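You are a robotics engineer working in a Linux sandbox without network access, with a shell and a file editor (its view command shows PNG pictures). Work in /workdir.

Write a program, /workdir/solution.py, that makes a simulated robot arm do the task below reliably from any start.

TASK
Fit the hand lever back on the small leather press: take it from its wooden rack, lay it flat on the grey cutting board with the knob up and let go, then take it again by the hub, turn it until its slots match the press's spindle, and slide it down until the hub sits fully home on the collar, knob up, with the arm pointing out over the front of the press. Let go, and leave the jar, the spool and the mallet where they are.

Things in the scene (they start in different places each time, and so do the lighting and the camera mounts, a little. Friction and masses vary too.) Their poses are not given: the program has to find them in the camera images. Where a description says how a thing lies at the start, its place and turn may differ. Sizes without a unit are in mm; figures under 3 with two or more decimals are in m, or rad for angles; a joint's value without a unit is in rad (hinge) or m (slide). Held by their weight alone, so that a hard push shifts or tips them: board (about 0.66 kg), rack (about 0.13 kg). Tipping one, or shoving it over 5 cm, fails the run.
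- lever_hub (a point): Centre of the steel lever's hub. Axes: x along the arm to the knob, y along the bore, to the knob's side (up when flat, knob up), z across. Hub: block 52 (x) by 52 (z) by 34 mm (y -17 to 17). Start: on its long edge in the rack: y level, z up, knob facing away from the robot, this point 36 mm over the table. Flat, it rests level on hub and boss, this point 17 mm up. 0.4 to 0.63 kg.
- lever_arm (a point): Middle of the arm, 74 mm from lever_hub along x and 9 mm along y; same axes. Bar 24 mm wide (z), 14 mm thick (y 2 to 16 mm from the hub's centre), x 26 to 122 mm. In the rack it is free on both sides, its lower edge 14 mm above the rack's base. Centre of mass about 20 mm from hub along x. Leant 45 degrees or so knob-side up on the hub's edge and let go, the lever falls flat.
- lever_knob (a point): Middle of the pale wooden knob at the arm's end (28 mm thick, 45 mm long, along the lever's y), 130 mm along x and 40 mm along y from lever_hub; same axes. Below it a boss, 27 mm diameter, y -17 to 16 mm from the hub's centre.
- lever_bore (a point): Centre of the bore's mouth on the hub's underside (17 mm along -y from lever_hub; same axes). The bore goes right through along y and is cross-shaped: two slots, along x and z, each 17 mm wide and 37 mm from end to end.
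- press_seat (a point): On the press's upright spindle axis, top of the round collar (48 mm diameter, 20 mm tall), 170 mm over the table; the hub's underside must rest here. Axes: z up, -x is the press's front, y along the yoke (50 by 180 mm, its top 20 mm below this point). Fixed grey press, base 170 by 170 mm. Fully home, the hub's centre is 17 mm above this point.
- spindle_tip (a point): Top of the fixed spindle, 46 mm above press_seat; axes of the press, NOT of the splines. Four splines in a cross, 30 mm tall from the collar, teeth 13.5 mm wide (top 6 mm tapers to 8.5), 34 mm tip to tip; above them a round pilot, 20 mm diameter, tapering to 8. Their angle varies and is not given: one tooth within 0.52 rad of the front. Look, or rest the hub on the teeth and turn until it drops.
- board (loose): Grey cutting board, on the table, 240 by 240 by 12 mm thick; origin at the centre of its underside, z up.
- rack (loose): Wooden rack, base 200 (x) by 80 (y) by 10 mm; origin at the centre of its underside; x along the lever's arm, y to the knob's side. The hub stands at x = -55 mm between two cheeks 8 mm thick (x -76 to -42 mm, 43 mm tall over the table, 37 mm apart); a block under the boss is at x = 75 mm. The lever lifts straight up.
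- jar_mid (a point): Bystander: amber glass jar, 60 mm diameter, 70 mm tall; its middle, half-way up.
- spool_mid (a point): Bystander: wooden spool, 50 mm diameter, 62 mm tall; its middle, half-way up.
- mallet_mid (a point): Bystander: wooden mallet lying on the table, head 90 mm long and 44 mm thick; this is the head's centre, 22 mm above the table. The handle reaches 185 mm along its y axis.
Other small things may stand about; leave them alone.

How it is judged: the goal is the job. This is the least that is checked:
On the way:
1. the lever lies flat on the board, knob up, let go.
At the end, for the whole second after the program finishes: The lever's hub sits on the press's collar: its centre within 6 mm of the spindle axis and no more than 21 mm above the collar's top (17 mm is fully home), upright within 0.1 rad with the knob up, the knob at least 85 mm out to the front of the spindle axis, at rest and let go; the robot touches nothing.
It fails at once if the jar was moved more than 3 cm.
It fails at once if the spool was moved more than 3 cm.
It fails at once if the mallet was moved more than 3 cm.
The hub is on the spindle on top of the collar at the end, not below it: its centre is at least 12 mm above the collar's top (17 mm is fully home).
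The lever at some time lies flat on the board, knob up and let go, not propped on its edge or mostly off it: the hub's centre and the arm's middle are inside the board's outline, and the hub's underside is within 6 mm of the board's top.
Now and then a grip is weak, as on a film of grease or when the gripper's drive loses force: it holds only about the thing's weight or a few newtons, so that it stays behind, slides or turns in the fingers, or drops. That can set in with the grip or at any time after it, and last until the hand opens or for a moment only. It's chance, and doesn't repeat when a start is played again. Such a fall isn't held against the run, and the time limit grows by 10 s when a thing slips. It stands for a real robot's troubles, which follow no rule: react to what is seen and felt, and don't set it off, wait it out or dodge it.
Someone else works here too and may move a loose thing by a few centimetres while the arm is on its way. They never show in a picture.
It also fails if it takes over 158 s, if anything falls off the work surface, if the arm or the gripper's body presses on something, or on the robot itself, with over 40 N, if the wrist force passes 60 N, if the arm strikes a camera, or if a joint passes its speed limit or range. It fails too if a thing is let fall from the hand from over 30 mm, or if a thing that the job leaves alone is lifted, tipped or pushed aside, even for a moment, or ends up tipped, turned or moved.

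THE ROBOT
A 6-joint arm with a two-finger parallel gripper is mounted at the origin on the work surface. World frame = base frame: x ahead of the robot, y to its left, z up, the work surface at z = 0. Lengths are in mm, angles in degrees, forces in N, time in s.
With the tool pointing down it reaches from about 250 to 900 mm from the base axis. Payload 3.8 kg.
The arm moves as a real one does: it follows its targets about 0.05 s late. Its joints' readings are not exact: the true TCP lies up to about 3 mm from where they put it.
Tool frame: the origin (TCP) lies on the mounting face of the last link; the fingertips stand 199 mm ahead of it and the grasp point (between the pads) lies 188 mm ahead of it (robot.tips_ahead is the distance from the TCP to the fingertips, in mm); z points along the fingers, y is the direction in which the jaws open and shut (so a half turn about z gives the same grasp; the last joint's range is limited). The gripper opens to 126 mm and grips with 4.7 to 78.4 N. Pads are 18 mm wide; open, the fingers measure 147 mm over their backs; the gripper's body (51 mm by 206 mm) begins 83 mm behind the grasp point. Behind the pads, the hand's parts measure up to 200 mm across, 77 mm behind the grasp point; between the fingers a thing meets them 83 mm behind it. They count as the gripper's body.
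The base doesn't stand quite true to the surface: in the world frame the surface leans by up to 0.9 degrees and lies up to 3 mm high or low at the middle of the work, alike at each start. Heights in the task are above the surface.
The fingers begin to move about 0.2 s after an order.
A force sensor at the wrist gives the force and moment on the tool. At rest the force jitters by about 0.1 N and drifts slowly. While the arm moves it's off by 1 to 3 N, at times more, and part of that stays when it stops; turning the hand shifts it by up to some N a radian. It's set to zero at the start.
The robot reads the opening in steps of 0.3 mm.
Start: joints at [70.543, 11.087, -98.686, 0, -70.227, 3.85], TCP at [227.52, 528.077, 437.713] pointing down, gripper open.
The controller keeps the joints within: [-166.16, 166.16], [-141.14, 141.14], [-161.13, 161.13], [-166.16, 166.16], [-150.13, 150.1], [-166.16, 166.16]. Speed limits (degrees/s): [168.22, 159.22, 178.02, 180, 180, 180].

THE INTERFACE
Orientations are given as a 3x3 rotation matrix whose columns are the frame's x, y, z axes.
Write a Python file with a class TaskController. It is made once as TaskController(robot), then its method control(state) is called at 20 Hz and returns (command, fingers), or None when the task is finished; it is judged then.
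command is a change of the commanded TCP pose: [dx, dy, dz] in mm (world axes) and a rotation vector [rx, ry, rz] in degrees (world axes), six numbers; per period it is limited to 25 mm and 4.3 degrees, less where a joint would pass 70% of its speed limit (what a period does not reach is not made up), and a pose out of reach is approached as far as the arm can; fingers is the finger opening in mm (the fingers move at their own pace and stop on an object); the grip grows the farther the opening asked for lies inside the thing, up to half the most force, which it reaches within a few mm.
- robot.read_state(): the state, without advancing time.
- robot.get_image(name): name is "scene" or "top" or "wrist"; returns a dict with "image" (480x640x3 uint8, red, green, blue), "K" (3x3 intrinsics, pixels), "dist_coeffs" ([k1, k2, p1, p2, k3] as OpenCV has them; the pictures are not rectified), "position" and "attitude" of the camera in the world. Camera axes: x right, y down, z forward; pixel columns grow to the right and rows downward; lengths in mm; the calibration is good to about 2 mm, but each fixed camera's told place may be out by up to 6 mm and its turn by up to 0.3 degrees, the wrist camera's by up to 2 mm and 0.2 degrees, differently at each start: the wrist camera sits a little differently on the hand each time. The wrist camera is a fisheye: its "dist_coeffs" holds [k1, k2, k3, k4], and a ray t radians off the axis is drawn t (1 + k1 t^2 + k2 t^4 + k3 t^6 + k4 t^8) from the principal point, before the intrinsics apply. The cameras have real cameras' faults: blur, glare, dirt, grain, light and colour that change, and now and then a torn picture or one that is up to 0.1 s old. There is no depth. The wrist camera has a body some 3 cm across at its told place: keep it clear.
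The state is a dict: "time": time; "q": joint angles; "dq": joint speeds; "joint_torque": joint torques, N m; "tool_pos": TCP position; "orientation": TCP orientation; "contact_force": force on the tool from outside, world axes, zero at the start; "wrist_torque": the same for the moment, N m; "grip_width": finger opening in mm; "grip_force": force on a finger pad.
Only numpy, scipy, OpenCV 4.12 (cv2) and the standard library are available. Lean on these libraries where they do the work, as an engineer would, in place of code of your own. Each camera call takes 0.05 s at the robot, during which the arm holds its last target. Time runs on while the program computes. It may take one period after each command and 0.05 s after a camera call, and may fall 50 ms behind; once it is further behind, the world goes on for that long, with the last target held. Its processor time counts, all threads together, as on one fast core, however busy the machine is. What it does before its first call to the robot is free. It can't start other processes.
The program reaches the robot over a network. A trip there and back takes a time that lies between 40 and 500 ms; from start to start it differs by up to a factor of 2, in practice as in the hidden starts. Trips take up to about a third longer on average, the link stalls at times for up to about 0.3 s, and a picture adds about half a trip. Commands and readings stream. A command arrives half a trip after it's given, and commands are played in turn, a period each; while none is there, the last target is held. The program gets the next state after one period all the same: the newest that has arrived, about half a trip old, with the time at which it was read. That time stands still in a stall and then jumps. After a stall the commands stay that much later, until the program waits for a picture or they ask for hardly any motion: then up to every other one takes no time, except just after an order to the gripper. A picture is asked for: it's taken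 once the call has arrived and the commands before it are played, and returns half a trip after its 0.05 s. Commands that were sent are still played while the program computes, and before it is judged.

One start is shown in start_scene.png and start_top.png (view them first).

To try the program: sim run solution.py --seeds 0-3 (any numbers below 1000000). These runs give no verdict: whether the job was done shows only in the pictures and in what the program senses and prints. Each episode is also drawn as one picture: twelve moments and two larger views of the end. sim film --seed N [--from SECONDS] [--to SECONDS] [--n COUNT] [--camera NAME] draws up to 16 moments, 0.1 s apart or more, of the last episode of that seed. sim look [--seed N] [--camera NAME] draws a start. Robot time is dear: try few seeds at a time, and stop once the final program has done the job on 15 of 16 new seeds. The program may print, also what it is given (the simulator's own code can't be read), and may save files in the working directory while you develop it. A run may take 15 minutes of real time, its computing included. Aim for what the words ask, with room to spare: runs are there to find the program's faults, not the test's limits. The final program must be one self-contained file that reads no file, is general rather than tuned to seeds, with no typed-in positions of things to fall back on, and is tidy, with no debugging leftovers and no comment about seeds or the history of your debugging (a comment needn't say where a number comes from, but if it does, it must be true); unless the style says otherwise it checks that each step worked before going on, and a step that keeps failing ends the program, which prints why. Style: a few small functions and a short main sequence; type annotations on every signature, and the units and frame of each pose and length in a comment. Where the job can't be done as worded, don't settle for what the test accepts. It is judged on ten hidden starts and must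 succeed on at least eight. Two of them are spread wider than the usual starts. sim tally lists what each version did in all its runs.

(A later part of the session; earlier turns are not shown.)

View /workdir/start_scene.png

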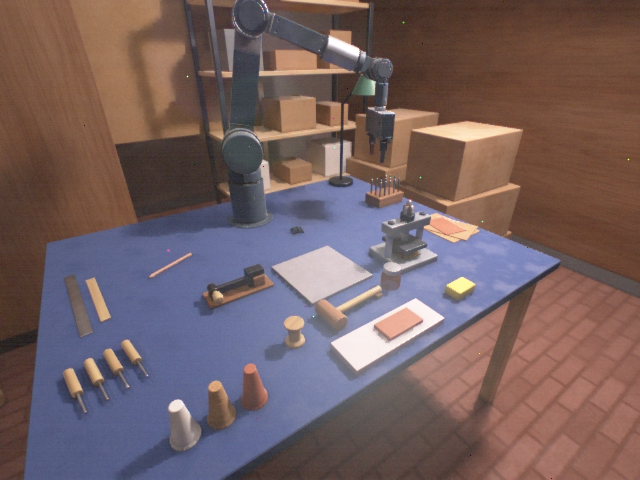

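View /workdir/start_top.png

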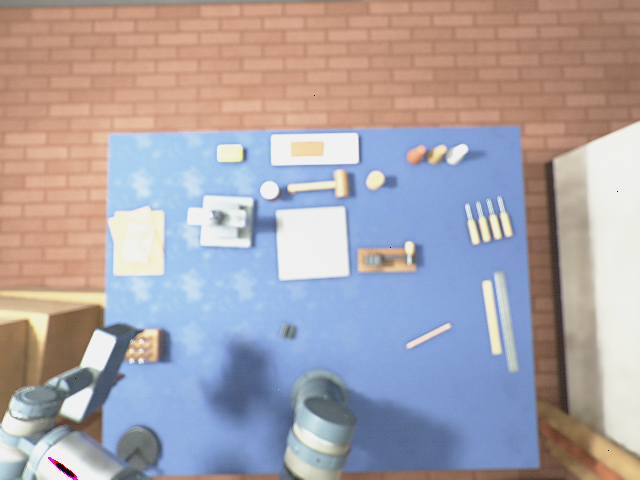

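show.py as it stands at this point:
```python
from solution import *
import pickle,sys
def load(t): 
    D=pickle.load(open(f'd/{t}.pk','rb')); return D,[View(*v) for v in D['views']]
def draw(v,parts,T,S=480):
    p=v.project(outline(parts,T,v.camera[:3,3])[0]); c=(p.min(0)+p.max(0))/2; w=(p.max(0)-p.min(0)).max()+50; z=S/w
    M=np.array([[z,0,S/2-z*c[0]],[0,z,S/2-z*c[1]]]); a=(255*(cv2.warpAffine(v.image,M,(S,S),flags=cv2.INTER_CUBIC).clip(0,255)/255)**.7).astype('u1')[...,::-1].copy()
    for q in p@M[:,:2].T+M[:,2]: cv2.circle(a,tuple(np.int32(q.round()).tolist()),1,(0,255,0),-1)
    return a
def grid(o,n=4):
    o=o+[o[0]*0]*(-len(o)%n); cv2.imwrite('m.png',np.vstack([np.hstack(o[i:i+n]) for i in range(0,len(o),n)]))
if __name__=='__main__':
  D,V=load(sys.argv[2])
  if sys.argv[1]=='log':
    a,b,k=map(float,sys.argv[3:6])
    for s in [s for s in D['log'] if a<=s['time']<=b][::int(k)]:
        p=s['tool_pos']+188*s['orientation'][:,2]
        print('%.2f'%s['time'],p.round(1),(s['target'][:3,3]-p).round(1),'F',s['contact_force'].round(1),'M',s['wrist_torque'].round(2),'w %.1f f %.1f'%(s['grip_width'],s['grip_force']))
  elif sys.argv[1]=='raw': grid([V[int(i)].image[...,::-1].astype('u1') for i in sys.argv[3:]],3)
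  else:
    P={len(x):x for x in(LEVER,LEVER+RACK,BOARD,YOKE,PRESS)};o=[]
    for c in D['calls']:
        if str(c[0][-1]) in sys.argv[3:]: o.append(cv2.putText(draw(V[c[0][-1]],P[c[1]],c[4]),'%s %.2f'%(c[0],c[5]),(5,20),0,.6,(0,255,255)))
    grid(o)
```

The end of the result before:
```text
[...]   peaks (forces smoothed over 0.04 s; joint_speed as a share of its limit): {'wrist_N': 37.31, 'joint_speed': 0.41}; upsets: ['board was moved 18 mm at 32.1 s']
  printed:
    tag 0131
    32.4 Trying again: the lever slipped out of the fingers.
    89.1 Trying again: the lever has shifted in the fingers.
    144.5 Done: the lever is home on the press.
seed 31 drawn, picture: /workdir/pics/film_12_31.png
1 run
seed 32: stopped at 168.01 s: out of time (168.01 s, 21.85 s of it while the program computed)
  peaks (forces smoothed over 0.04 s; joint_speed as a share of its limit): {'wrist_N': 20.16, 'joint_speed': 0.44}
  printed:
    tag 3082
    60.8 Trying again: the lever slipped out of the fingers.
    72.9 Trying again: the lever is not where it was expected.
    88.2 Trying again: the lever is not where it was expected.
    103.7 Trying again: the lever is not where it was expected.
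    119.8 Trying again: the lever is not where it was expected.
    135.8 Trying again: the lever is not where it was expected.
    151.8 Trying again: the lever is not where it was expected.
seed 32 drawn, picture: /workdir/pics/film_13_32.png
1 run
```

```bash
cd /workdir; for t in 5434 0131; do sed -n '/> lay_down/,$p' d/$t.txt | grep -v -e search -e release -e ' grip'; echo; done;  sed -n '/> fit/,$p' d/3082.txt | head -48
```

View /workdir/pics/film_11_11.png

View /workdir/pics/film_13_32.png

```text
26.5 v8 > lay_down
28.8 v8 PRINT Trying again: the lever slipped out of the fingers.
31.9 v8 > find_lost_lever
35.4 v9   refine 0.50 457.0 -262.8 26.2 / 68.3 0.1 88.3
35.4 v9   refine 0.88 490.0 -96.0 32.9 / -130.0 -0.3 0.0
35.4 v9   refine 0.47 743.9 74.4 36.5 / -102.5 -0.3 -178.6
35.4 v9   refine 0.51 497.0 -102.9 29.4 / -121.3 -16.8 -89.1
35.4 v9   refine 0.85 490.1 -95.8 34.4 / -130.1 0.1 0.1
35.4 v9   refine 0.85 490.1 -95.8 34.5 / -130.1 0.1 0.0
35.4 v9   refine 0.39 544.1 358.4 184.8 / 161.6 -0.7 89.3
35.4 v9   refine 0.29 599.3 342.2 208.2 / -167.4 -0.3 90.8
35.4 v9 < find_lost_lever 490.0 -96.0 32.9 / -130.0 -0.3 0.0; 
35.4 v9 > sight_lever
43.9 v10   refine 0.86 493.2 -94.1 34.1 / -130.0 -0.3 0.2
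43.9 v10 < sight_lever 493.2 -94.1 34.1 / -130.0 -0.3 0.2
43.9 v10 > pick
46.2 v11   refine 0.76 493.5 -93.9 34.2 / -130.2 -0.3 0.2
48.4 v12   refine 0.66 493.4 -94.5 34.0 / -130.1 -0.3 0.2
51.9 v12 < pick None
51.9 v12 > lay_down
60.1 v12 PRINT Trying again: the arm did not reach its target.
62.0 v12 > lay_down
64.4 v12 > feel_down
73.6 v12 < feel_down True
76.5 v12 < lay_down 473.2 139.1 27.6 / -32.3 0.0 90.0
76.5 v12 > sight_lever
82.9 v13   refine 0.79 481.4 143.2 28.6 / -33.2 -0.1 89.2
82.9 v13 < sight_lever 481.4 143.2 28.6 / -33.2 -0.1 89.2
82.9 v14   refine 1.00 514.9 114.8 -0.6 / 19.6 0.1 0.0
82.9 v14   lies_on_board True
82.9 v14 > pick
86.5 v15   refine 0.85 481.5 142.7 28.5 / -33.0 -0.1 89.3
88.6 v16   refine 0.79 481.5 142.6 28.6 / -32.9 -0.1 89.3
92.0 v16 < pick None
92.0 v16 > fit
92.0 v17   refine 0.46 482.3 143.0 53.3 / -33.2 -0.2 89.1
92.0 v17   refine 0.45 481.1 144.5 61.6 / -33.1 15.1 89.3
92.0 v17   refine 0.55 480.1 144.0 40.0 / -33.3 -0.6 89.3
92.0 v17   refine 0.44 481.6 142.6 47.4 / -33.4 14.9 89.2
92.0 v17   refine 0.86 481.0 142.6 28.5 / -33.1 -0.3 89.4
92.0 v17   refine 0.53 482.7 141.3 33.7 / -33.3 14.8 89.3
92.0 v18   refine 0.49 482.7 143.6 54.2 / -33.0 -0.2 89.2
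92.0 v18   refine 0.48 481.5 144.8 62.3 / -33.2 15.3 89.4
92.0 v18   refine 0.52 480.6 144.9 40.8 / -33.3 -0.6 89.2
92.0 v18   refine 0.42 482.2 143.1 45.8 / -33.5 14.8 89.3
92.0 v18   refine 0.88 481.3 143.2 29.0 / -33.1 -0.4 89.4
92.0 v18   refine 0.58 483.4 142.4 34.0 / -33.4 14.6 89.2
92.0 v18 PRINT Trying again: the lever has shifted in the fingers.
94.4 v18 PRINT Trying again: the lever slipped out of the fingers.
97.5 v18 > find_lost_lever
102.3 v19   refine 0.92 477.1 142.4 27.0 / -33.1 0.0 90.4
102.3 v19   refine 0.44 465.0 106.6 35.3 / -37.6 -0.7 0.6
102.3 v19   refine 0.40 482.1 141.9 35.0 / -16.6 -0.9 179.7
102.3 v19   refine 0.76 479.3 139.9 32.0 / -32.6 -15.3 -89.6
102.3 v19   refine 0.88 477.6 142.8 29.1 / -33.4 0.0 89.6
102.3 v19   refine 0.88 477.6 142.8 29.1 / -33.4 0.0 89.6
102.3 v19   refine 0.33 615.3 426.6 179.0 / -164.5 -1.4 90.0
102.3 v19   refine 0.32 488.4 394.1 211.3 / -174.4 -0.3 89.5
102.3 v19 < find_lost_lever 477.1 142.4 27.0 / -33.1 0.0 90.4; 
102.3 v19 > sight_lever
110.9 v20   refine 0.84 480.3 143.1 28.5 / -33.3 0.3 89.3
110.9 v20 < sight_lever 480.3 143.1 28.5 / -33.3 0.3 89.3
110.9 v20   is_home False
110.9 v20 > pick
113.6 v21   refine 0.85 480.3 142.4 28.4 / -33.2 0.2 89.3
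115.8 v22   refine 0.78 480.2 142.4 28.5 / -33.1 0.2 89.4
119.3 v22 < pick None
119.3 v22 > fit
119.3 v23   refine 0.81 480.6 143.2 55.2 / -33.0 -0.3 89.7
119.3 v23   refine 0.61 482.7 141.5 54.4 / -33.2 15.0 89.4
119.3 v23   refine 0.72 481.1 142.2 47.6 / -33.2 -0.0 89.3
119.3 v23   refine 0.64 483.1 141.0 49.5 / -33.2 15.0 89.3
119.3 v23   refine 0.53 479.5 143.8 31.3 / -33.1 0.2 89.3
119.3 v23   refine 0.50 478.8 143.7 33.0 / -33.1 15.1 89.5
119.3 v23   measure_grasp 16.5 0.7 -0.0 / 179.8 0.1 90.2
125.8 v24   refine 0.90 555.7 398.5 258.6 / 173.6 -0.5 90.2
125.8 v24   refine 0.64 555.0 398.7 258.8 / 173.4 14.4 90.1
125.8 v24   refine 0.82 554.7 398.5 254.9 / 173.1 -0.6 90.1
125.8 v24   refine 0.54 557.0 398.5 255.1 / 173.4 14.2 90.1
125.8 v24   refine 0.49 558.3 397.6 233.8 / 173.1 -0.6 90.0
125.8 v24   refine 0.45 557.9 398.3 241.5 / 173.5 14.0 90.1
125.8 v24   measure_grasp 15.9 1.4 0.3 / -179.9 0.1 90.1
127.9 v24 > feel_down
136.2 v24 < feel_down True
137.6 v24 < fit None
137.6 v24 > sight_lever
139.8 v25   refine 0.81 559.3 398.2 179.0 / 173.4 1.9 90.1
139.8 v25 < sight_lever 559.3 398.2 179.0 / 173.4 1.9 90.1
139.8 v25   is_home True
139.8 v25 PRINT Done: the lever is home on the press.

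29.1 v8 > lay_down
32.4 v8 PRINT Trying again: the lever slipped out of the fingers.
35.8 v8 > find_lost_lever
40.2 v9   refine 0.31 762.2 -15.8 23.6 / 103.8 -0.4 90.2
40.2 v9   refine 0.85 556.3 86.5 30.4 / -120.0 2.4 -0.7
40.2 v9   refine 0.35 836.3 58.8 33.7 / -96.9 1.0 -179.6
40.2 v9   refine 0.42 578.1 107.2 31.5 / -116.3 -17.6 -91.2
40.2 v9   refine 0.52 516.4 341.7 36.7 / -95.6 0.7 -1.5
40.2 v9   refine 0.63 460.2 329.0 38.6 / -93.2 -0.2 -9.9
40.2 v9 < find_lost_lever 556.3 86.5 30.4 / -120.0 2.4 -0.7; 
40.2 v9 > sight_lever
47.2 v10   refine 0.81 557.3 88.9 28.8 / -119.8 1.2 -0.3
47.2 v10 < sight_lever 557.3 88.9 28.8 / -119.8 1.2 -0.3
47.2 v10 > pick
50.1 v11   refine 0.81 557.1 88.4 28.7 / -119.8 1.3 -0.3
52.5 v12   refine 0.80 556.8 88.3 28.7 / -119.6 1.3 -0.3
56.6 v12 < pick None
56.6 v12 > lay_down
62.0 v12 > feel_down
66.9 v12 < feel_down True
69.7 v12 < lay_down 585.8 -61.7 29.2 / -144.1 0.0 90.0
69.7 v12 > sight_lever
74.2 v13   refine 0.82 592.9 -71.0 29.0 / -141.2 -0.7 90.1
74.2 v13 < sight_lever 592.9 -71.0 29.0 / -141.2 -0.7 90.1
74.2 v14   refine 1.00 549.9 -69.0 0.0 / 2.4 0.1 -0.1
74.2 v14   lies_on_board True
74.2 v14 > pick
78.3 v15   refine 0.89 592.7 -71.2 28.9 / -141.2 -0.7 90.1
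80.7 v16   refine 0.86 592.9 -70.8 29.0 / -141.6 -0.7 90.1
84.6 v16 < pick None
84.6 v16 > fit
84.6 v17   refine 0.77 595.0 -71.0 55.3 / -141.4 -0.2 90.0
84.6 v17   refine 0.70 593.3 -72.3 57.3 / -141.4 14.5 90.1
84.6 v17   refine 0.71 594.3 -71.3 51.0 / -141.3 -0.2 90.0
84.6 v17   refine 0.69 592.9 -72.8 49.8 / -141.7 14.1 90.0
84.6 v17   refine 0.50 592.9 -72.1 34.1 / -141.2 -0.8 90.0
84.6 v17   refine 0.52 594.9 -70.8 39.2 / -141.4 14.5 90.2
84.6 v17   measure_grasp 16.8 2.2 1.0 / -179.8 -0.1 89.9
89.1 v18   refine 0.65 518.3 -335.3 257.5 / -170.5 -0.3 89.9
89.1 v18   refine 0.71 518.4 -335.2 255.8 / -170.6 14.2 90.0
89.1 v18   refine 0.57 518.7 -335.1 254.2 / -170.6 -0.4 90.0
89.1 v18   refine 0.78 517.9 -335.3 252.9 / -170.9 14.3 89.9
89.1 v18   refine 0.54 519.0 -335.2 238.2 / -170.6 -0.8 89.8
89.1 v18   refine 0.63 519.8 -335.0 244.2 / -170.5 14.6 90.1
89.1 v19   refine 0.66 518.3 -335.3 257.5 / -170.6 -0.3 89.9
89.1 v19   refine 0.74 518.4 -335.2 254.7 / -170.8 14.2 90.0
89.1 v19   refine 0.57 518.8 -335.0 254.2 / -170.5 -0.4 90.0
89.1 v19   refine 0.78 518.0 -335.2 253.0 / -170.9 14.2 89.9
89.1 v19   refine 0.54 519.0 -335.2 238.6 / -170.6 -0.7 89.9
89.1 v19   refine 0.61 519.8 -335.0 244.4 / -170.5 14.5 90.1
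89.1 v19 PRINT Trying again: the lever has shifted in the fingers.
89.1 v19 > lay_down
94.8 v19 > feel_down
107.5 v19 < feel_down True
110.5 v19 < lay_down 585.5 -41.4 29.0 / -142.2 0.0 90.0
110.5 v19 > sight_lever
112.8 v20   refine 0.86 586.1 -41.9 27.0 / -142.2 -0.9 90.2
112.8 v20 < sight_lever 586.1 -41.9 27.0 / -142.2 -0.9 90.2
112.8 v20   is_home False
112.8 v20 > pick
115.9 v21   refine 0.88 585.1 -42.7 27.1 / -142.1 -0.9 90.2
118.2 v22   refine 0.89 584.7 -42.6 26.9 / -142.5 -1.0 90.2
122.1 v22 < pick None
122.1 v22 > fit
122.1 v23   refine 0.95 586.3 -43.8 54.1 / -142.2 -1.4 90.0
122.1 v23   refine 0.49 587.7 -42.2 55.9 / -142.1 14.2 90.2
122.1 v23   refine 0.37 588.3 -41.8 43.7 / -142.2 -0.9 90.4
122.1 v23   refine 0.42 587.2 -43.2 49.0 / -142.3 14.2 90.2
122.1 v23   refine 0.44 586.7 -43.1 29.9 / -142.1 -0.8 90.3
122.1 v23   refine 0.39 587.6 -42.6 35.9 / -142.1 14.2 90.3
122.1 v23   measure_grasp 14.3 1.3 1.0 / 179.7 -0.0 89.9
126.3 v24   refine 0.93 516.4 -336.6 260.3 / -170.6 -0.7 89.8
126.3 v24   refine 0.51 518.4 -336.0 261.9 / -170.4 14.5 89.9
126.3 v24   refine 0.47 519.7 -336.0 251.0 / -170.6 -0.7 89.8
126.3 v24   refine 0.53 521.0 -335.9 254.1 / -170.7 14.4 89.8
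126.3 v24   refine 0.41 517.5 -336.3 236.0 / -170.6 -0.6 89.8
126.3 v24   refine 0.46 518.9 -336.0 242.4 / -170.7 14.5 89.7
126.3 v24   measure_grasp 13.8 0.4 1.9 / 179.9 -0.0 90.0
128.8 v24 > feel_down
140.4 v24 < feel_down True
141.9 v24 < fit None
141.9 v24 > sight_lever
144.5 v25   refine 0.81 520.1 -333.5 186.3 / -170.9 -0.3 89.1
144.5 v25 < sight_lever 520.1 -333.5 186.3 / -170.9 -0.3 89.1
144.5 v25   is_home True
144.5 v25 PRINT Done: the lever is home on the press.

56.9 v12 > fit
56.9 v13   refine 0.91 531.8 -87.3 56.3 / -142.5 -2.1 89.4
56.9 v13   refine 0.60 530.1 -88.8 57.9 / -142.4 13.2 89.8
56.9 v13   refine 0.88 531.2 -87.8 52.0 / -142.3 -1.7 89.6
56.9 v13   refine 0.51 531.5 -87.9 52.1 / -142.5 13.3 89.8
56.9 v13   refine 0.47 532.7 -87.2 32.4 / -142.3 -1.4 89.7
56.9 v13   refine 0.37 532.9 -85.8 39.6 / -142.7 13.2 89.7
56.9 v13   measure_grasp 15.1 1.3 -1.0 / 179.8 -0.0 89.8
60.8 v13 PRINT Trying again: the lever slipped out of the fingers.
60.8 v13 > release
62.2 v13 < release None
62.2 v13 > find_lost_lever
64.4 v14   search 0.31 317.2 -597.1 25.0 / -176.0 0.0 90.0
64.4 v14   search 0.24 245.2 -605.1 34.0 / -8.0 0.0 0.0
64.4 v14   search 0.25 625.2 -145.1 34.0 / -8.0 0.0 180.0
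64.4 v14   search 0.25 549.2 -461.1 32.0 / 80.0 -17.0 -90.0
64.4 v14   search 0.16 337.2 -617.1 25.0 / 166.0 0.0 90.0
64.4 v14   refine 0.32 334.4 -616.0 25.6 / 168.0 -0.3 90.0
64.4 v14   search 0.22 261.2 -655.1 34.0 / 10.0 0.0 0.0
64.4 v14   refine 0.44 259.8 -652.8 33.3 / 7.7 0.2 1.0
64.4 v14   search 0.19 639.2 -123.1 34.0 / -20.0 -0.0 180.0
64.4 v14   refine 0.34 640.7 -124.8 32.5 / -18.9 0.8 179.7
64.4 v14   search 0.17 559.2 -413.1 32.0 / 86.0 -17.0 -90.0
64.4 v14   refine 0.48 559.0 -414.1 30.3 / 85.4 -16.9 -92.0
64.4 v14   search 0.09 516.6 -356.4 187.8 / 179.8 -0.8 90.0
64.4 v14   refine 0.41 516.7 -357.7 186.5 / 178.9 -2.0 90.3
64.4 v14   search 0.10 526.6 -422.4 214.8 / -162.2 -0.8 90.0
64.4 v14   refine 0.17 527.0 -422.9 217.0 / -163.5 -1.0 89.2
64.4 v14 < find_lost_lever 259.8 -652.8 33.3 / 7.7 0.2 1.0; 
64.4 v14 > sight_lever
72.9 v15   search 0.20 229.8 -618.8 33.3 / -10.3 0.2 1.0
72.9 v15   refine 0.25 229.3 -619.6 34.3 / -10.2 0.1 1.1
72.9 v16   search 0.21 229.8 -618.8 33.3 / -10.3 0.2 1.0
72.9 v16   refine 0.26 230.8 -619.9 33.3 / -10.6 -0.2 1.3
72.9 v16 PRINT Trying again: the lever is not where it was expected.
76.8 v16 > find_lost_lever
81.1 v17   search 0.31 307.8 -608.8 25.0 / -176.0 0.0 90.0
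81.1 v17   search 0.24 231.8 -620.8 34.0 / -8.0 0.0 0.0
81.1 v17   search 0.24 295.8 -632.8 34.0 / -168.0 0.0 180.0
81.1 v17   search 0.19 539.8 -424.8 32.0 / 80.0 -17.0 -90.0
81.1 v17   search 0.32 299.8 -610.8 25.0 / -176.0 0.0 90.0
81.1 v17   refine 0.57 299.3 -609.7 24.5 / -176.0 0.4 88.0
81.1 v17   search 0.24 239.8 -646.8 34.0 / 4.0 0.0 0.0
81.1 v17   refine 0.52 239.6 -645.0 35.7 / 3.9 -1.0 -1.0
81.1 v17   search 0.25 295.8 -638.8 34.0 / -171.0 0.0 -180.0
81.1 v17   refine 0.58 292.7 -639.4 33.2 / -172.0 0.2 -179.1
81.1 v17   search 0.13 533.8 -422.8 32.0 / 83.0 -17.0 -90.0
81.1 v17   refine 0.57 537.2 -424.2 32.1 / 85.1 -15.0 -90.4
```

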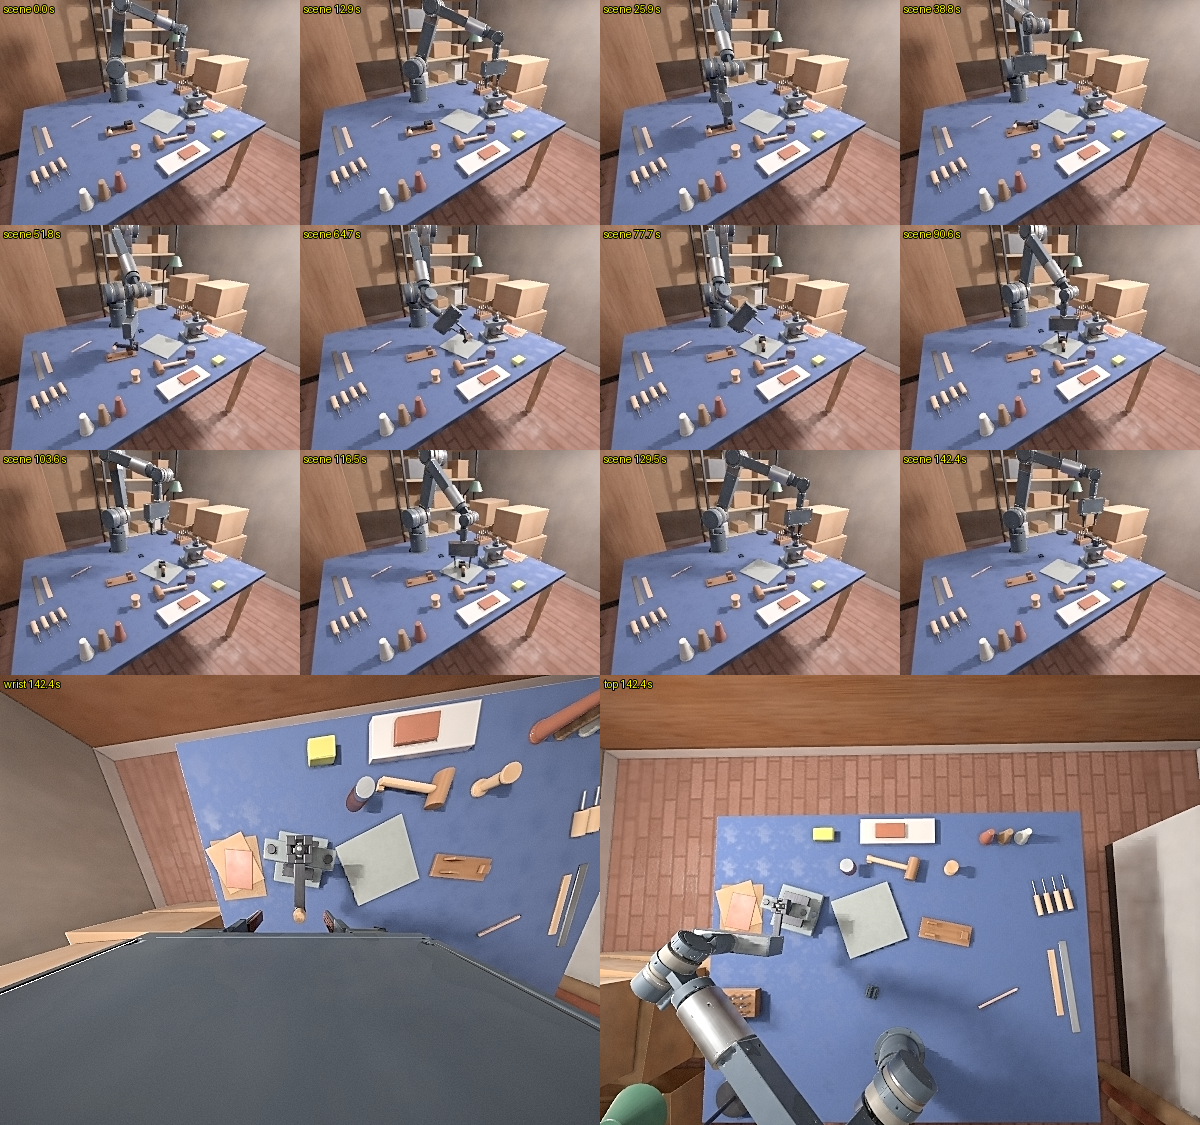

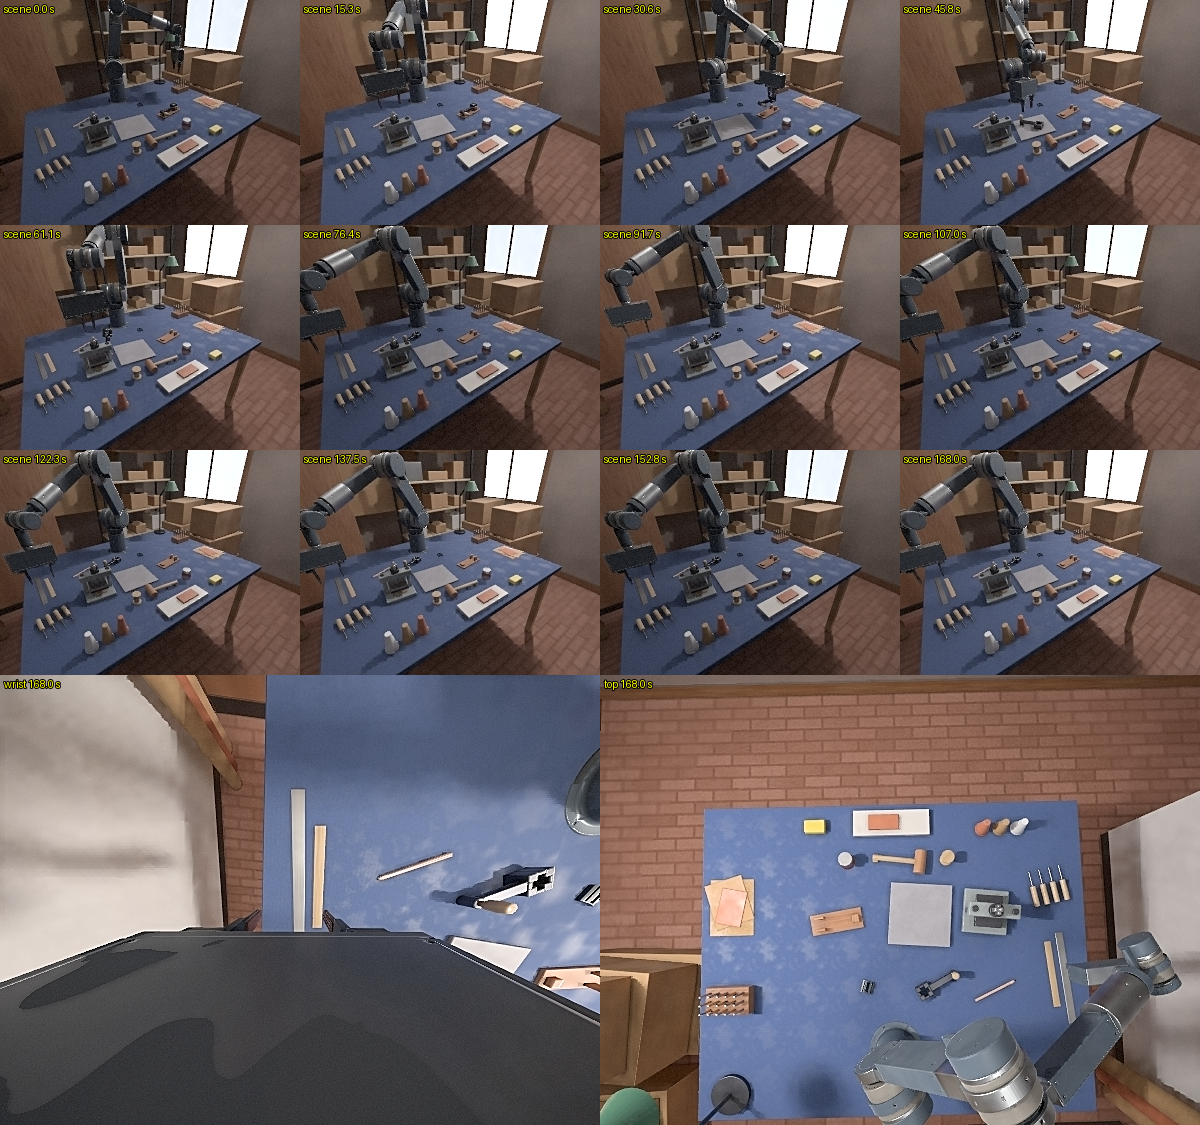

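```bash
cd /workdir; python3 show.py log 0131 82 89.5 8; python3 show.py log 0131 106.8 108.6 2;python3 show.py log 0131 139.8 141.3 2; python3 show.py fit 0131 18; cat > t4.py <<'E'
from show import *
import glob
for t in [g[2:6] for g in sorted(glob.glob('d/*.txt'))]:
    D,V=load(t);done=set()
    F=np.array([s['contact_force'] for s in D['log']]);n=np.linalg.norm(F,axis=1);print(t,'peak',n.max().round(),D['log'][n.argmax()]['time'])
    for c in D['calls']:
        if tuple(c[3])==(4,4,4,1,1,1) and c[0][0] not in done:
            done.add(c[0][0]);v=V[c[0][0]];hand=v.tool@PADS;g=hub_grasps(FLAT)[0];o=''
            for sag in(7,0,-7,-14,-21):
                m=refine([v],LEVER,hand@pose(pitch=sag)@np.linalg.inv(g),(4,4,4,4,4,1));L=np.linalg.inv(hand)@m.pose@g
                o+=' | %.2f p%.1f r%.1f z%.1f'%(m.score,*Rotation.from_matrix(L[:3,:3]).as_euler('ZYX',degrees=True)[1:],L[2,3])
            print('  ',c[0],o)
E
python3 t4.py
```

View /workdir/m.png

```text
82.03 [581.  -80.3  32.2] [-0.6 -0.7 -1. ] F [ 0.4 -0.9 -0.3] M [-0.   -0.03  0.02] w 100.1 f 0.0
82.42 [580.9 -80.9  32.2] [-0.5 -0.  -1. ] F [ 0.5 -0.9 -0.5] M [-0.   -0.03  0.02] w 81.1 f 0.0
82.83 [580.9 -80.9  32.2] [-0.4 -0.  -1. ] F [ 0.8 -0.6 -2.5] M [0.07 0.01 0.02] w 51.7 f 39.2
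83.17 [580.9 -80.9  32.2] [-0.5 -0.   2. ] F [ 0.7 -0.5 -0.1] M [0.16 0.08 0.02] w 51.7 f 39.2
83.62 [580.9 -80.9  32.2] [-0.5 -0.  19.4] F [ 0.7 -0.5 -0.3] M [0.15 0.07 0.03] w 51.7 f 39.2
84.01 [579.8 -80.9  40.3] [ 0.7 -0.1 16. ] F [ 0.4 -1.4 -3.8] M [ 0.01 -0.03  0.02] w 51.7 f 39.2
84.38 [580.2 -81.   56.1] [0.3 0.  0.1] F [ 0.8 -1.4 -3.9] M [ 0.01 -0.05  0.03] w 51.7 f 39.2
85.81 [581.3 -80.7  57.6] [-0.8 -0.3  2.8] F [ 0.2 -1.2 -4.5] M [ 0.02 -0.05  0.01] w 51.7 f 39.2
86.22 [581.3 -80.7  57.6] [ -0.8  -0.3 100.5] F [ 0.2 -1.1 -4.5] M [ 0.02 -0.02  0.02] w 51.7 f 39.2
86.61 [578.1 -80.6  94.1] [  2.4  -0.4 161.8] F [ 0.4 -1.3 -5.5] M [-0.   -0.04  0.03] w 51.7 f 39.2
87.02 [579.3 -80.6 214.4] [ -2.9 -13.8  45.6] F [-1.1 -1.1 -5. ] M [0.02 0.1  0.02] w 51.7 f 39.2
87.40 [581.4 -80.8 262.2] [ -40.2 -128.3   -2.2] F [ 0.2 -1.4 -4.3] M [ 0.03 -0.05  0.02] w 51.7 f 39.2
87.83 [ 561.2 -145.4  261.3] [ -55.  -178.5   -1.3] F [ 1.3 -0.3 -3.1] M [ 0.16 -0.08  0.03] w 51.7 f 39.2
88.21 [ 518.4 -275.6  263.2] [-16.3 -61.7  -3.2] F [ 0.6 -2.8 -3.8] M [-0.03 -0.01  0.05] w 51.7 f 39.2
88.61 [ 501.2 -337.6  261.8] [ 0.9  0.3 -1.8] F [ 0.2 -3.1 -4.2] M [-0.13 -0.01  0.05] w 51.7 f 39.2
89.02 [ 501.8 -337.8  261. ] [ 0.3  0.5 -1. ] F [ 0.4 -2.5 -4.3] M [-0.03 -0.04  0.04] w 51.7 f 39.2
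106.81 [573.5 -50.9  40. ] [-0.6 -0.4 -2.9] F [ 0.7 -0.4  0.5] M [-0.15  0.37 -0.03] w 51.7 f 39.2
106.91 [573.6 -50.9  39.2] [-0.7 -0.4 -3.1] F [ 1.1 -0.8  0.8] M [-0.2   0.33  0.01] w 51.7 f 39.2
107.01 [573.5 -50.9  39.2] [-0.7 -0.4 -3.7] F [ 0.9 -0.8  0.7] M [-0.21  0.32  0.02] w 51.7 f 39.2
107.10 [573.5 -50.9  39.2] [-0.7 -0.3 -3.7] F [ 1.4 -1.   0.9] M [-0.24  0.26  0.04] w 51.7 f 39.2
107.20 [573.  -50.9  38.9] [-0.1 -0.4 -3.6] F [ 0.9 -0.9  0.3] M [-0.25  0.29  0.03] w 51.7 f 39.2
107.29 [572.8 -50.9  38.8] [ 0.1 -0.4 -3.7] F [ 1.1 -1.   0.6] M [-0.32  0.27  0.07] w 51.7 f 39.2
107.40 [573.  -50.9  38.1] [-0.1 -0.4 -3.3] F [ 0.3 -0.7  0.5] M [-0.13  0.46 -0.06] w 51.7 f 39.2
107.48 [573.1 -50.9  37.6] [-0.3 -0.3  0.1] F [-4.7 -1.  28.6] M [ 0.33  1.84 -0.02] w 51.7 f 39.2
107.60 [573.1 -50.9  37.6] [-0.3 -0.3  0.1] F [-5.1 -1.  30.7] M [ 0.39  2.   -0.02] w 51.7 f 39.2
107.70 [573.1 -50.9  37.6] [-0.3 -0.3  0.1] F [-5.1 -0.9 30.5] M [ 0.38  1.98 -0.03] w 51.7 f 39.2
107.79 [573.1 -50.9  37.6] [-0.3 -0.3  0.1] F [-5.1 -0.9 30.5] M [ 0.38  2.01 -0.03] w 51.7 f 39.2
107.89 [573.1 -50.9  37.6] [-0.3 -0.3  0.1] F [-5.  -1.  30.6] M [ 0.4   2.   -0.03] w 51.7 f 39.2
107.98 [573.2 -50.9  37.6] [-0.3 -0.3  0.1] F [-4.6 -0.9 28.4] M [ 0.29  1.81 -0.09] w 51.7 f 39.2
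108.07 [573.2 -50.9  37.6] [-0.3 -0.3  0.1] F [-5.8 -1.  36.6] M [ 0.46  2.15 -0.1 ] w 51.7 f 39.2
108.19 [573.2 -50.9  37.6] [-0.3 -0.3  0.1] F [-5.7 -1.1 36.8] M [ 0.44  2.16 -0.09] w 51.7 f 39.2
108.29 [573.2 -50.9  37.6] [-0.3 -0.3  0.1] F [-5.7 -1.2 36.7] M [ 0.45  2.16 -0.1 ] w 51.7 f 39.2
108.40 [573.2 -50.9  37.5] [-0.3 -0.3  0.2] F [-0.6 -2.5 23.7] M [ 0.06  0.59 -0.05] w 52.0 f 19.7
108.47 [572.9 -50.9  37.2] [-0.  -0.4  0.5] F [ 1.5 -1.4  1.3] M [-0.02 -0.11  0.02] w 53.9 f 0.0
108.58 [572.6 -50.8  37. ] [ 0.2 -0.4  0.7] F [-0.3 -1.2 -0.7] M [0.   0.05 0.03] w 57.2 f 0.0
139.83 [ 504.  -334.5  191.6] [-0.5 -0.8 -3.1] F [ 0.6 -2.3 -4.1] M [-0.01 -0.04  0.05] w 51.7 f 39.1
139.92 [ 503.9 -334.5  191.6] [-0.4 -0.8 -3.7] F [ 0.5 -2.4 -4.1] M [-0.02 -0.03  0.03] w 51.7 f 39.1
140.03 [ 504.  -334.5  191.6] [-0.5 -0.8 -3.7] F [ 0.5 -2.3 -4.1] M [-0.02 -0.03  0.03] w 51.7 f 39.1
140.12 [ 504.  -334.5  191.6] [-0.4 -0.8 -3.7] F [ 0.4 -2.4 -3.9] M [-0.03 -0.03  0.03] w 51.7 f 39.1
140.21 [ 504.3 -334.8  191.6] [-0.8 -0.6 -3.7] F [-0.1 -3.  -3.7] M [-0.08  0.18  0.09] w 51.7 f 39.1
140.32 [ 504.3 -334.8  191. ] [-0.8 -0.6 -3.3] F [-0.8 -2.9 -3.9] M [-0.07  0.27  0.07] w 51.7 f 39.1
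140.41 [ 504.3 -334.8  190.1] [-0.8 -0.6 -3.2] F [-2.5  0.  13.6] M [0.27 0.6  0.05] w 51.7 f 39.1
140.48 [ 504.4 -334.8  190.1] [-0.9 -0.6  0. ] F [-3.2  0.6 15.9] M [0.31 0.74 0.06] w 51.7 f 39.1
140.58 [ 504.4 -334.8  190.1] [-0.9 -0.6  0. ] F [-3.2  0.5 15.9] M [0.31 0.75 0.06] w 51.7 f 39.1
140.72 [ 504.4 -334.8  190.1] [-0.9 -0.6  0. ] F [-3.2  0.6 15.9] M [0.31 0.74 0.05] w 51.7 f 39.1
140.82 [ 504.4 -334.8  190.1] [-0.9 -0.6  0. ] F [-3.1  0.6 15.8] M [0.33 0.74 0.07] w 51.7 f 39.1
140.92 [ 504.4 -334.8  190.1] [-0.9 -0.6  0. ] F [-3.1  0.7 15.8] M [0.3  0.74 0.06] w 51.7 f 39.1
141.02 [ 504.4 -334.8  190.1] [-0.9 -0.5  0. ] F [-5.8  0.7 17. ] M [0.29 1.32 0.1 ] w 51.7 f 39.1
141.12 [ 504.4 -334.8  190.1] [-0.9 -0.5  0. ] F [-5.7  0.7 17.1] M [0.29 1.31 0.09] w 51.7 f 39.1
141.21 [ 504.4 -334.8  190.1] [-0.9 -0.5  0. ] F [-5.7  0.7 17.1] M [0.3  1.29 0.09] w 51.7 f 39.1
141.28 [ 504.4 -334.8  190.1] [-0.9 -0.5  0. ] F [-5.8  0.7 17.1] M [0.29 1.3  0.1 ] w 51.7 f 39.1
0131 peak 37.0 108.2417
   [17]  | 0.77 p-1.9 r0.5 z-2.3 | 0.93 p-4.5 r0.6 z-3.3 | 0.91 p-4.9 r0.5 z-2.7 | 0.71 p-7.5 r0.3 z-1.1 | 0.63 p-16.7 r-1.1 z0.2
   [18]  | 0.91 p-7.8 r-0.3 z-6.4 | 0.92 p-8.2 r-0.3 z-6.3 | 0.91 p-8.4 r-0.3 z-6.1 | 0.92 p-8.6 r-0.4 z-6.0 | 0.61 p-19.3 r-1.7 z-2.0
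   [19]  | 0.92 p-7.8 r-0.4 z-6.4 | 0.91 p-8.2 r-0.4 z-6.2 | 0.91 p-8.4 r-0.4 z-6.1 | 0.91 p-8.6 r-0.4 z-6.0 | 0.61 p-19.3 r-1.5 z-1.4
   [23]  | 0.77 p8.1 r1.0 z3.5 | 0.94 p1.1 r0.9 z1.2 | 0.93 p0.5 r1.0 z1.1 | 0.49 p-15.4 r1.0 z-2.7 | 0.62 p-18.5 r-0.3 z-0.4
   [24]  | 0.70 p8.0 r0.6 z1.6 | 0.93 p0.3 r0.2 z1.7 | 0.92 p0.1 r0.2 z1.6 | 0.55 p-16.4 r-0.9 z-2.4 | 0.60 p-20.9 r-1.7 z-0.2
0141 peak 27.0 25.8
   [16]  | 0.85 p1.0 r0.5 z-2.7 | 0.86 p0.4 r0.3 z-2.8 | 0.85 p-0.3 r0.1 z-2.8 | 0.64 p-10.7 r-0.6 z0.3 | 0.49 p-16.5 r-2.3 z0.7
   [17]  | 0.68 p0.8 r-0.2 z-2.3 | 0.66 p0.2 r-0.2 z-1.8 | 0.66 p-0.3 r-0.4 z-1.5 | 0.48 p-11.8 r-0.0 z-0.0 | 0.40 p-19.7 r-0.2 z-0.4
0818 peak 16.0 33.7333
   [13]  | 0.95 p1.9 r-0.2 z-0.3 | 0.94 p1.8 r-0.3 z-0.1 | 0.96 p1.2 r-0.4 z-0.2 | 0.64 p-10.1 r-1.0 z1.5 | 0.50 p-16.8 r-1.7 z0.5
   [14]  | 0.90 p1.5 r0.2 z0.6 | 0.90 p1.2 r0.2 z0.9 | 0.91 p0.9 r0.3 z1.3 | 0.65 p-11.4 r-0.0 z0.0 | 0.51 p-18.7 r-0.3 z-0.9
2862 peak 13.0 40.2333
   [13]  | 0.72 p7.6 r0.4 z1.3 | 0.89 p1.1 r0.3 z-0.0 | 0.89 p0.7 r0.4 z0.2 | 0.64 p-10.5 r1.3 z0.4 | 0.54 p-15.7 r1.5 z-1.1
   [14]  | 0.89 p0.1 r0.1 z-0.3 | 0.91 p-0.5 r0.1 z-0.1 | 0.91 p-1.1 r0.1 z-0.1 | 0.56 p-15.9 r-2.0 z-1.6 | 0.52 p-21.9 r-3.0 z-1.7
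3082 peak 23.0 40.0333
   [13]  | 0.91 p1.0 r1.1 z0.9 | 0.90 p0.7 r1.1 z1.2 | 0.90 p0.4 r1.2 z1.2 | 0.64 p-8.7 r1.2 z-0.4 | 0.65 p-12.6 r1.1 z0.8
5434 peak 29.0 136.4083
   [17]  | 0.45 p6.7 r0.2 z-0.6 | 0.50 p1.2 r0.8 z-0.4 | 0.48 p-8.4 r1.1 z-1.9 | 0.55 p-18.9 r-0.6 z2.5 | 0.61 p-21.1 r0.2 z1.0
   [18]  | 0.44 p8.6 r-0.0 z-0.6 | 0.43 p-3.1 r0.1 z-1.2 | 0.45 p-9.0 r-0.2 z-0.4 | 0.55 p-20.1 r0.3 z1.7 | 0.58 p-20.8 r0.4 z1.6
   [23]  | 0.82 p1.0 r-0.8 z1.2 | 0.81 p0.8 r-0.9 z1.7 | 0.81 p0.5 r-1.1 z1.9 | 0.67 p-11.3 r-1.2 z-0.0 | 0.50 p-20.5 r-2.1 z-1.7
   [24]  | 0.86 p0.5 r-0.5 z0.6 | 0.91 p-0.8 r-0.5 z0.3 | 0.88 p-1.5 r-0.3 z0.4 | 0.74 p-12.5 r-0.4 z-3.2 | 0.58 p-23.6 r-3.3 z-3.6
7431 peak 23.0 33.1083
   [13]  | 0.83 p1.9 r0.7 z-2.6 | 0.83 p0.3 r0.8 z-3.3 | 0.83 p-0.2 r0.6 z-3.0 | 0.68 p-10.0 r-0.1 z-2.4 | 0.63 p-17.1 r-2.6 z1.2
   [14]  | 0.83 p0.0 r-0.3 z-2.6 | 0.83 p-0.3 r-0.3 z-2.1 | 0.79 p-2.0 r-0.4 z-1.6 | 0.77 p-12.7 r-0.4 z-2.9 | 0.55 p-18.0 r-2.0 z-2.8
7830 peak 27.0 36.7
   [13]  | 0.66 p7.6 r0.1 z2.5 | 0.86 p1.0 r0.2 z-0.5 | 0.86 p-1.6 r0.4 z-1.1 | 0.53 p-17.0 r-0.5 z-1.9 | 0.52 p-20.3 r-0.9 z-2.7
   [14]  | 0.85 p1.5 r0.4 z1.3 | 0.85 p0.9 r0.3 z2.3 | 0.86 p0.6 r0.3 z3.1 | 0.58 p-13.8 r-0.2 z-0.3 | 0.56 p-20.9 r-2.2 z-1.8
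8747 peak 26.0 40.5667
   [13]  | 0.62 p7.7 r0.7 z2.5 | 0.85 p0.7 r0.8 z-0.5 | 0.85 p0.2 r0.9 z-0.6 | 0.65 p-8.5 r-0.1 z0.4 | 0.58 p-16.8 r0.5 z-1.6
   [14]  | 0.86 p0.4 r0.2 z0.7 | 0.85 p-0.6 r0.3 z0.5 | 0.84 p-1.3 r0.1 z0.6 | 0.66 p-11.0 r-0.5 z-0.8 | 0.58 p-13.1 r-0.4 z-0.4
8803 peak 25.0 40.15
   [13]  | 0.89 p1.4 r-0.5 z0.9 | 0.88 p1.2 r-0.6 z1.4 | 0.88 p0.9 r-0.7 z1.7 | 0.57 p-10.5 r-1.1 z1.4 | 0.38 p-20.6 r0.7 z0.3
   [14]  | 0.80 p1.5 r0.4 z-0.0 | 0.81 p1.2 r0.4 z0.5 | 0.81 p0.9 r0.3 z1.0 | 0.54 p-11.8 r1.0 z-1.0 | 0.37 p-22.7 r-1.5 z-2.5
```

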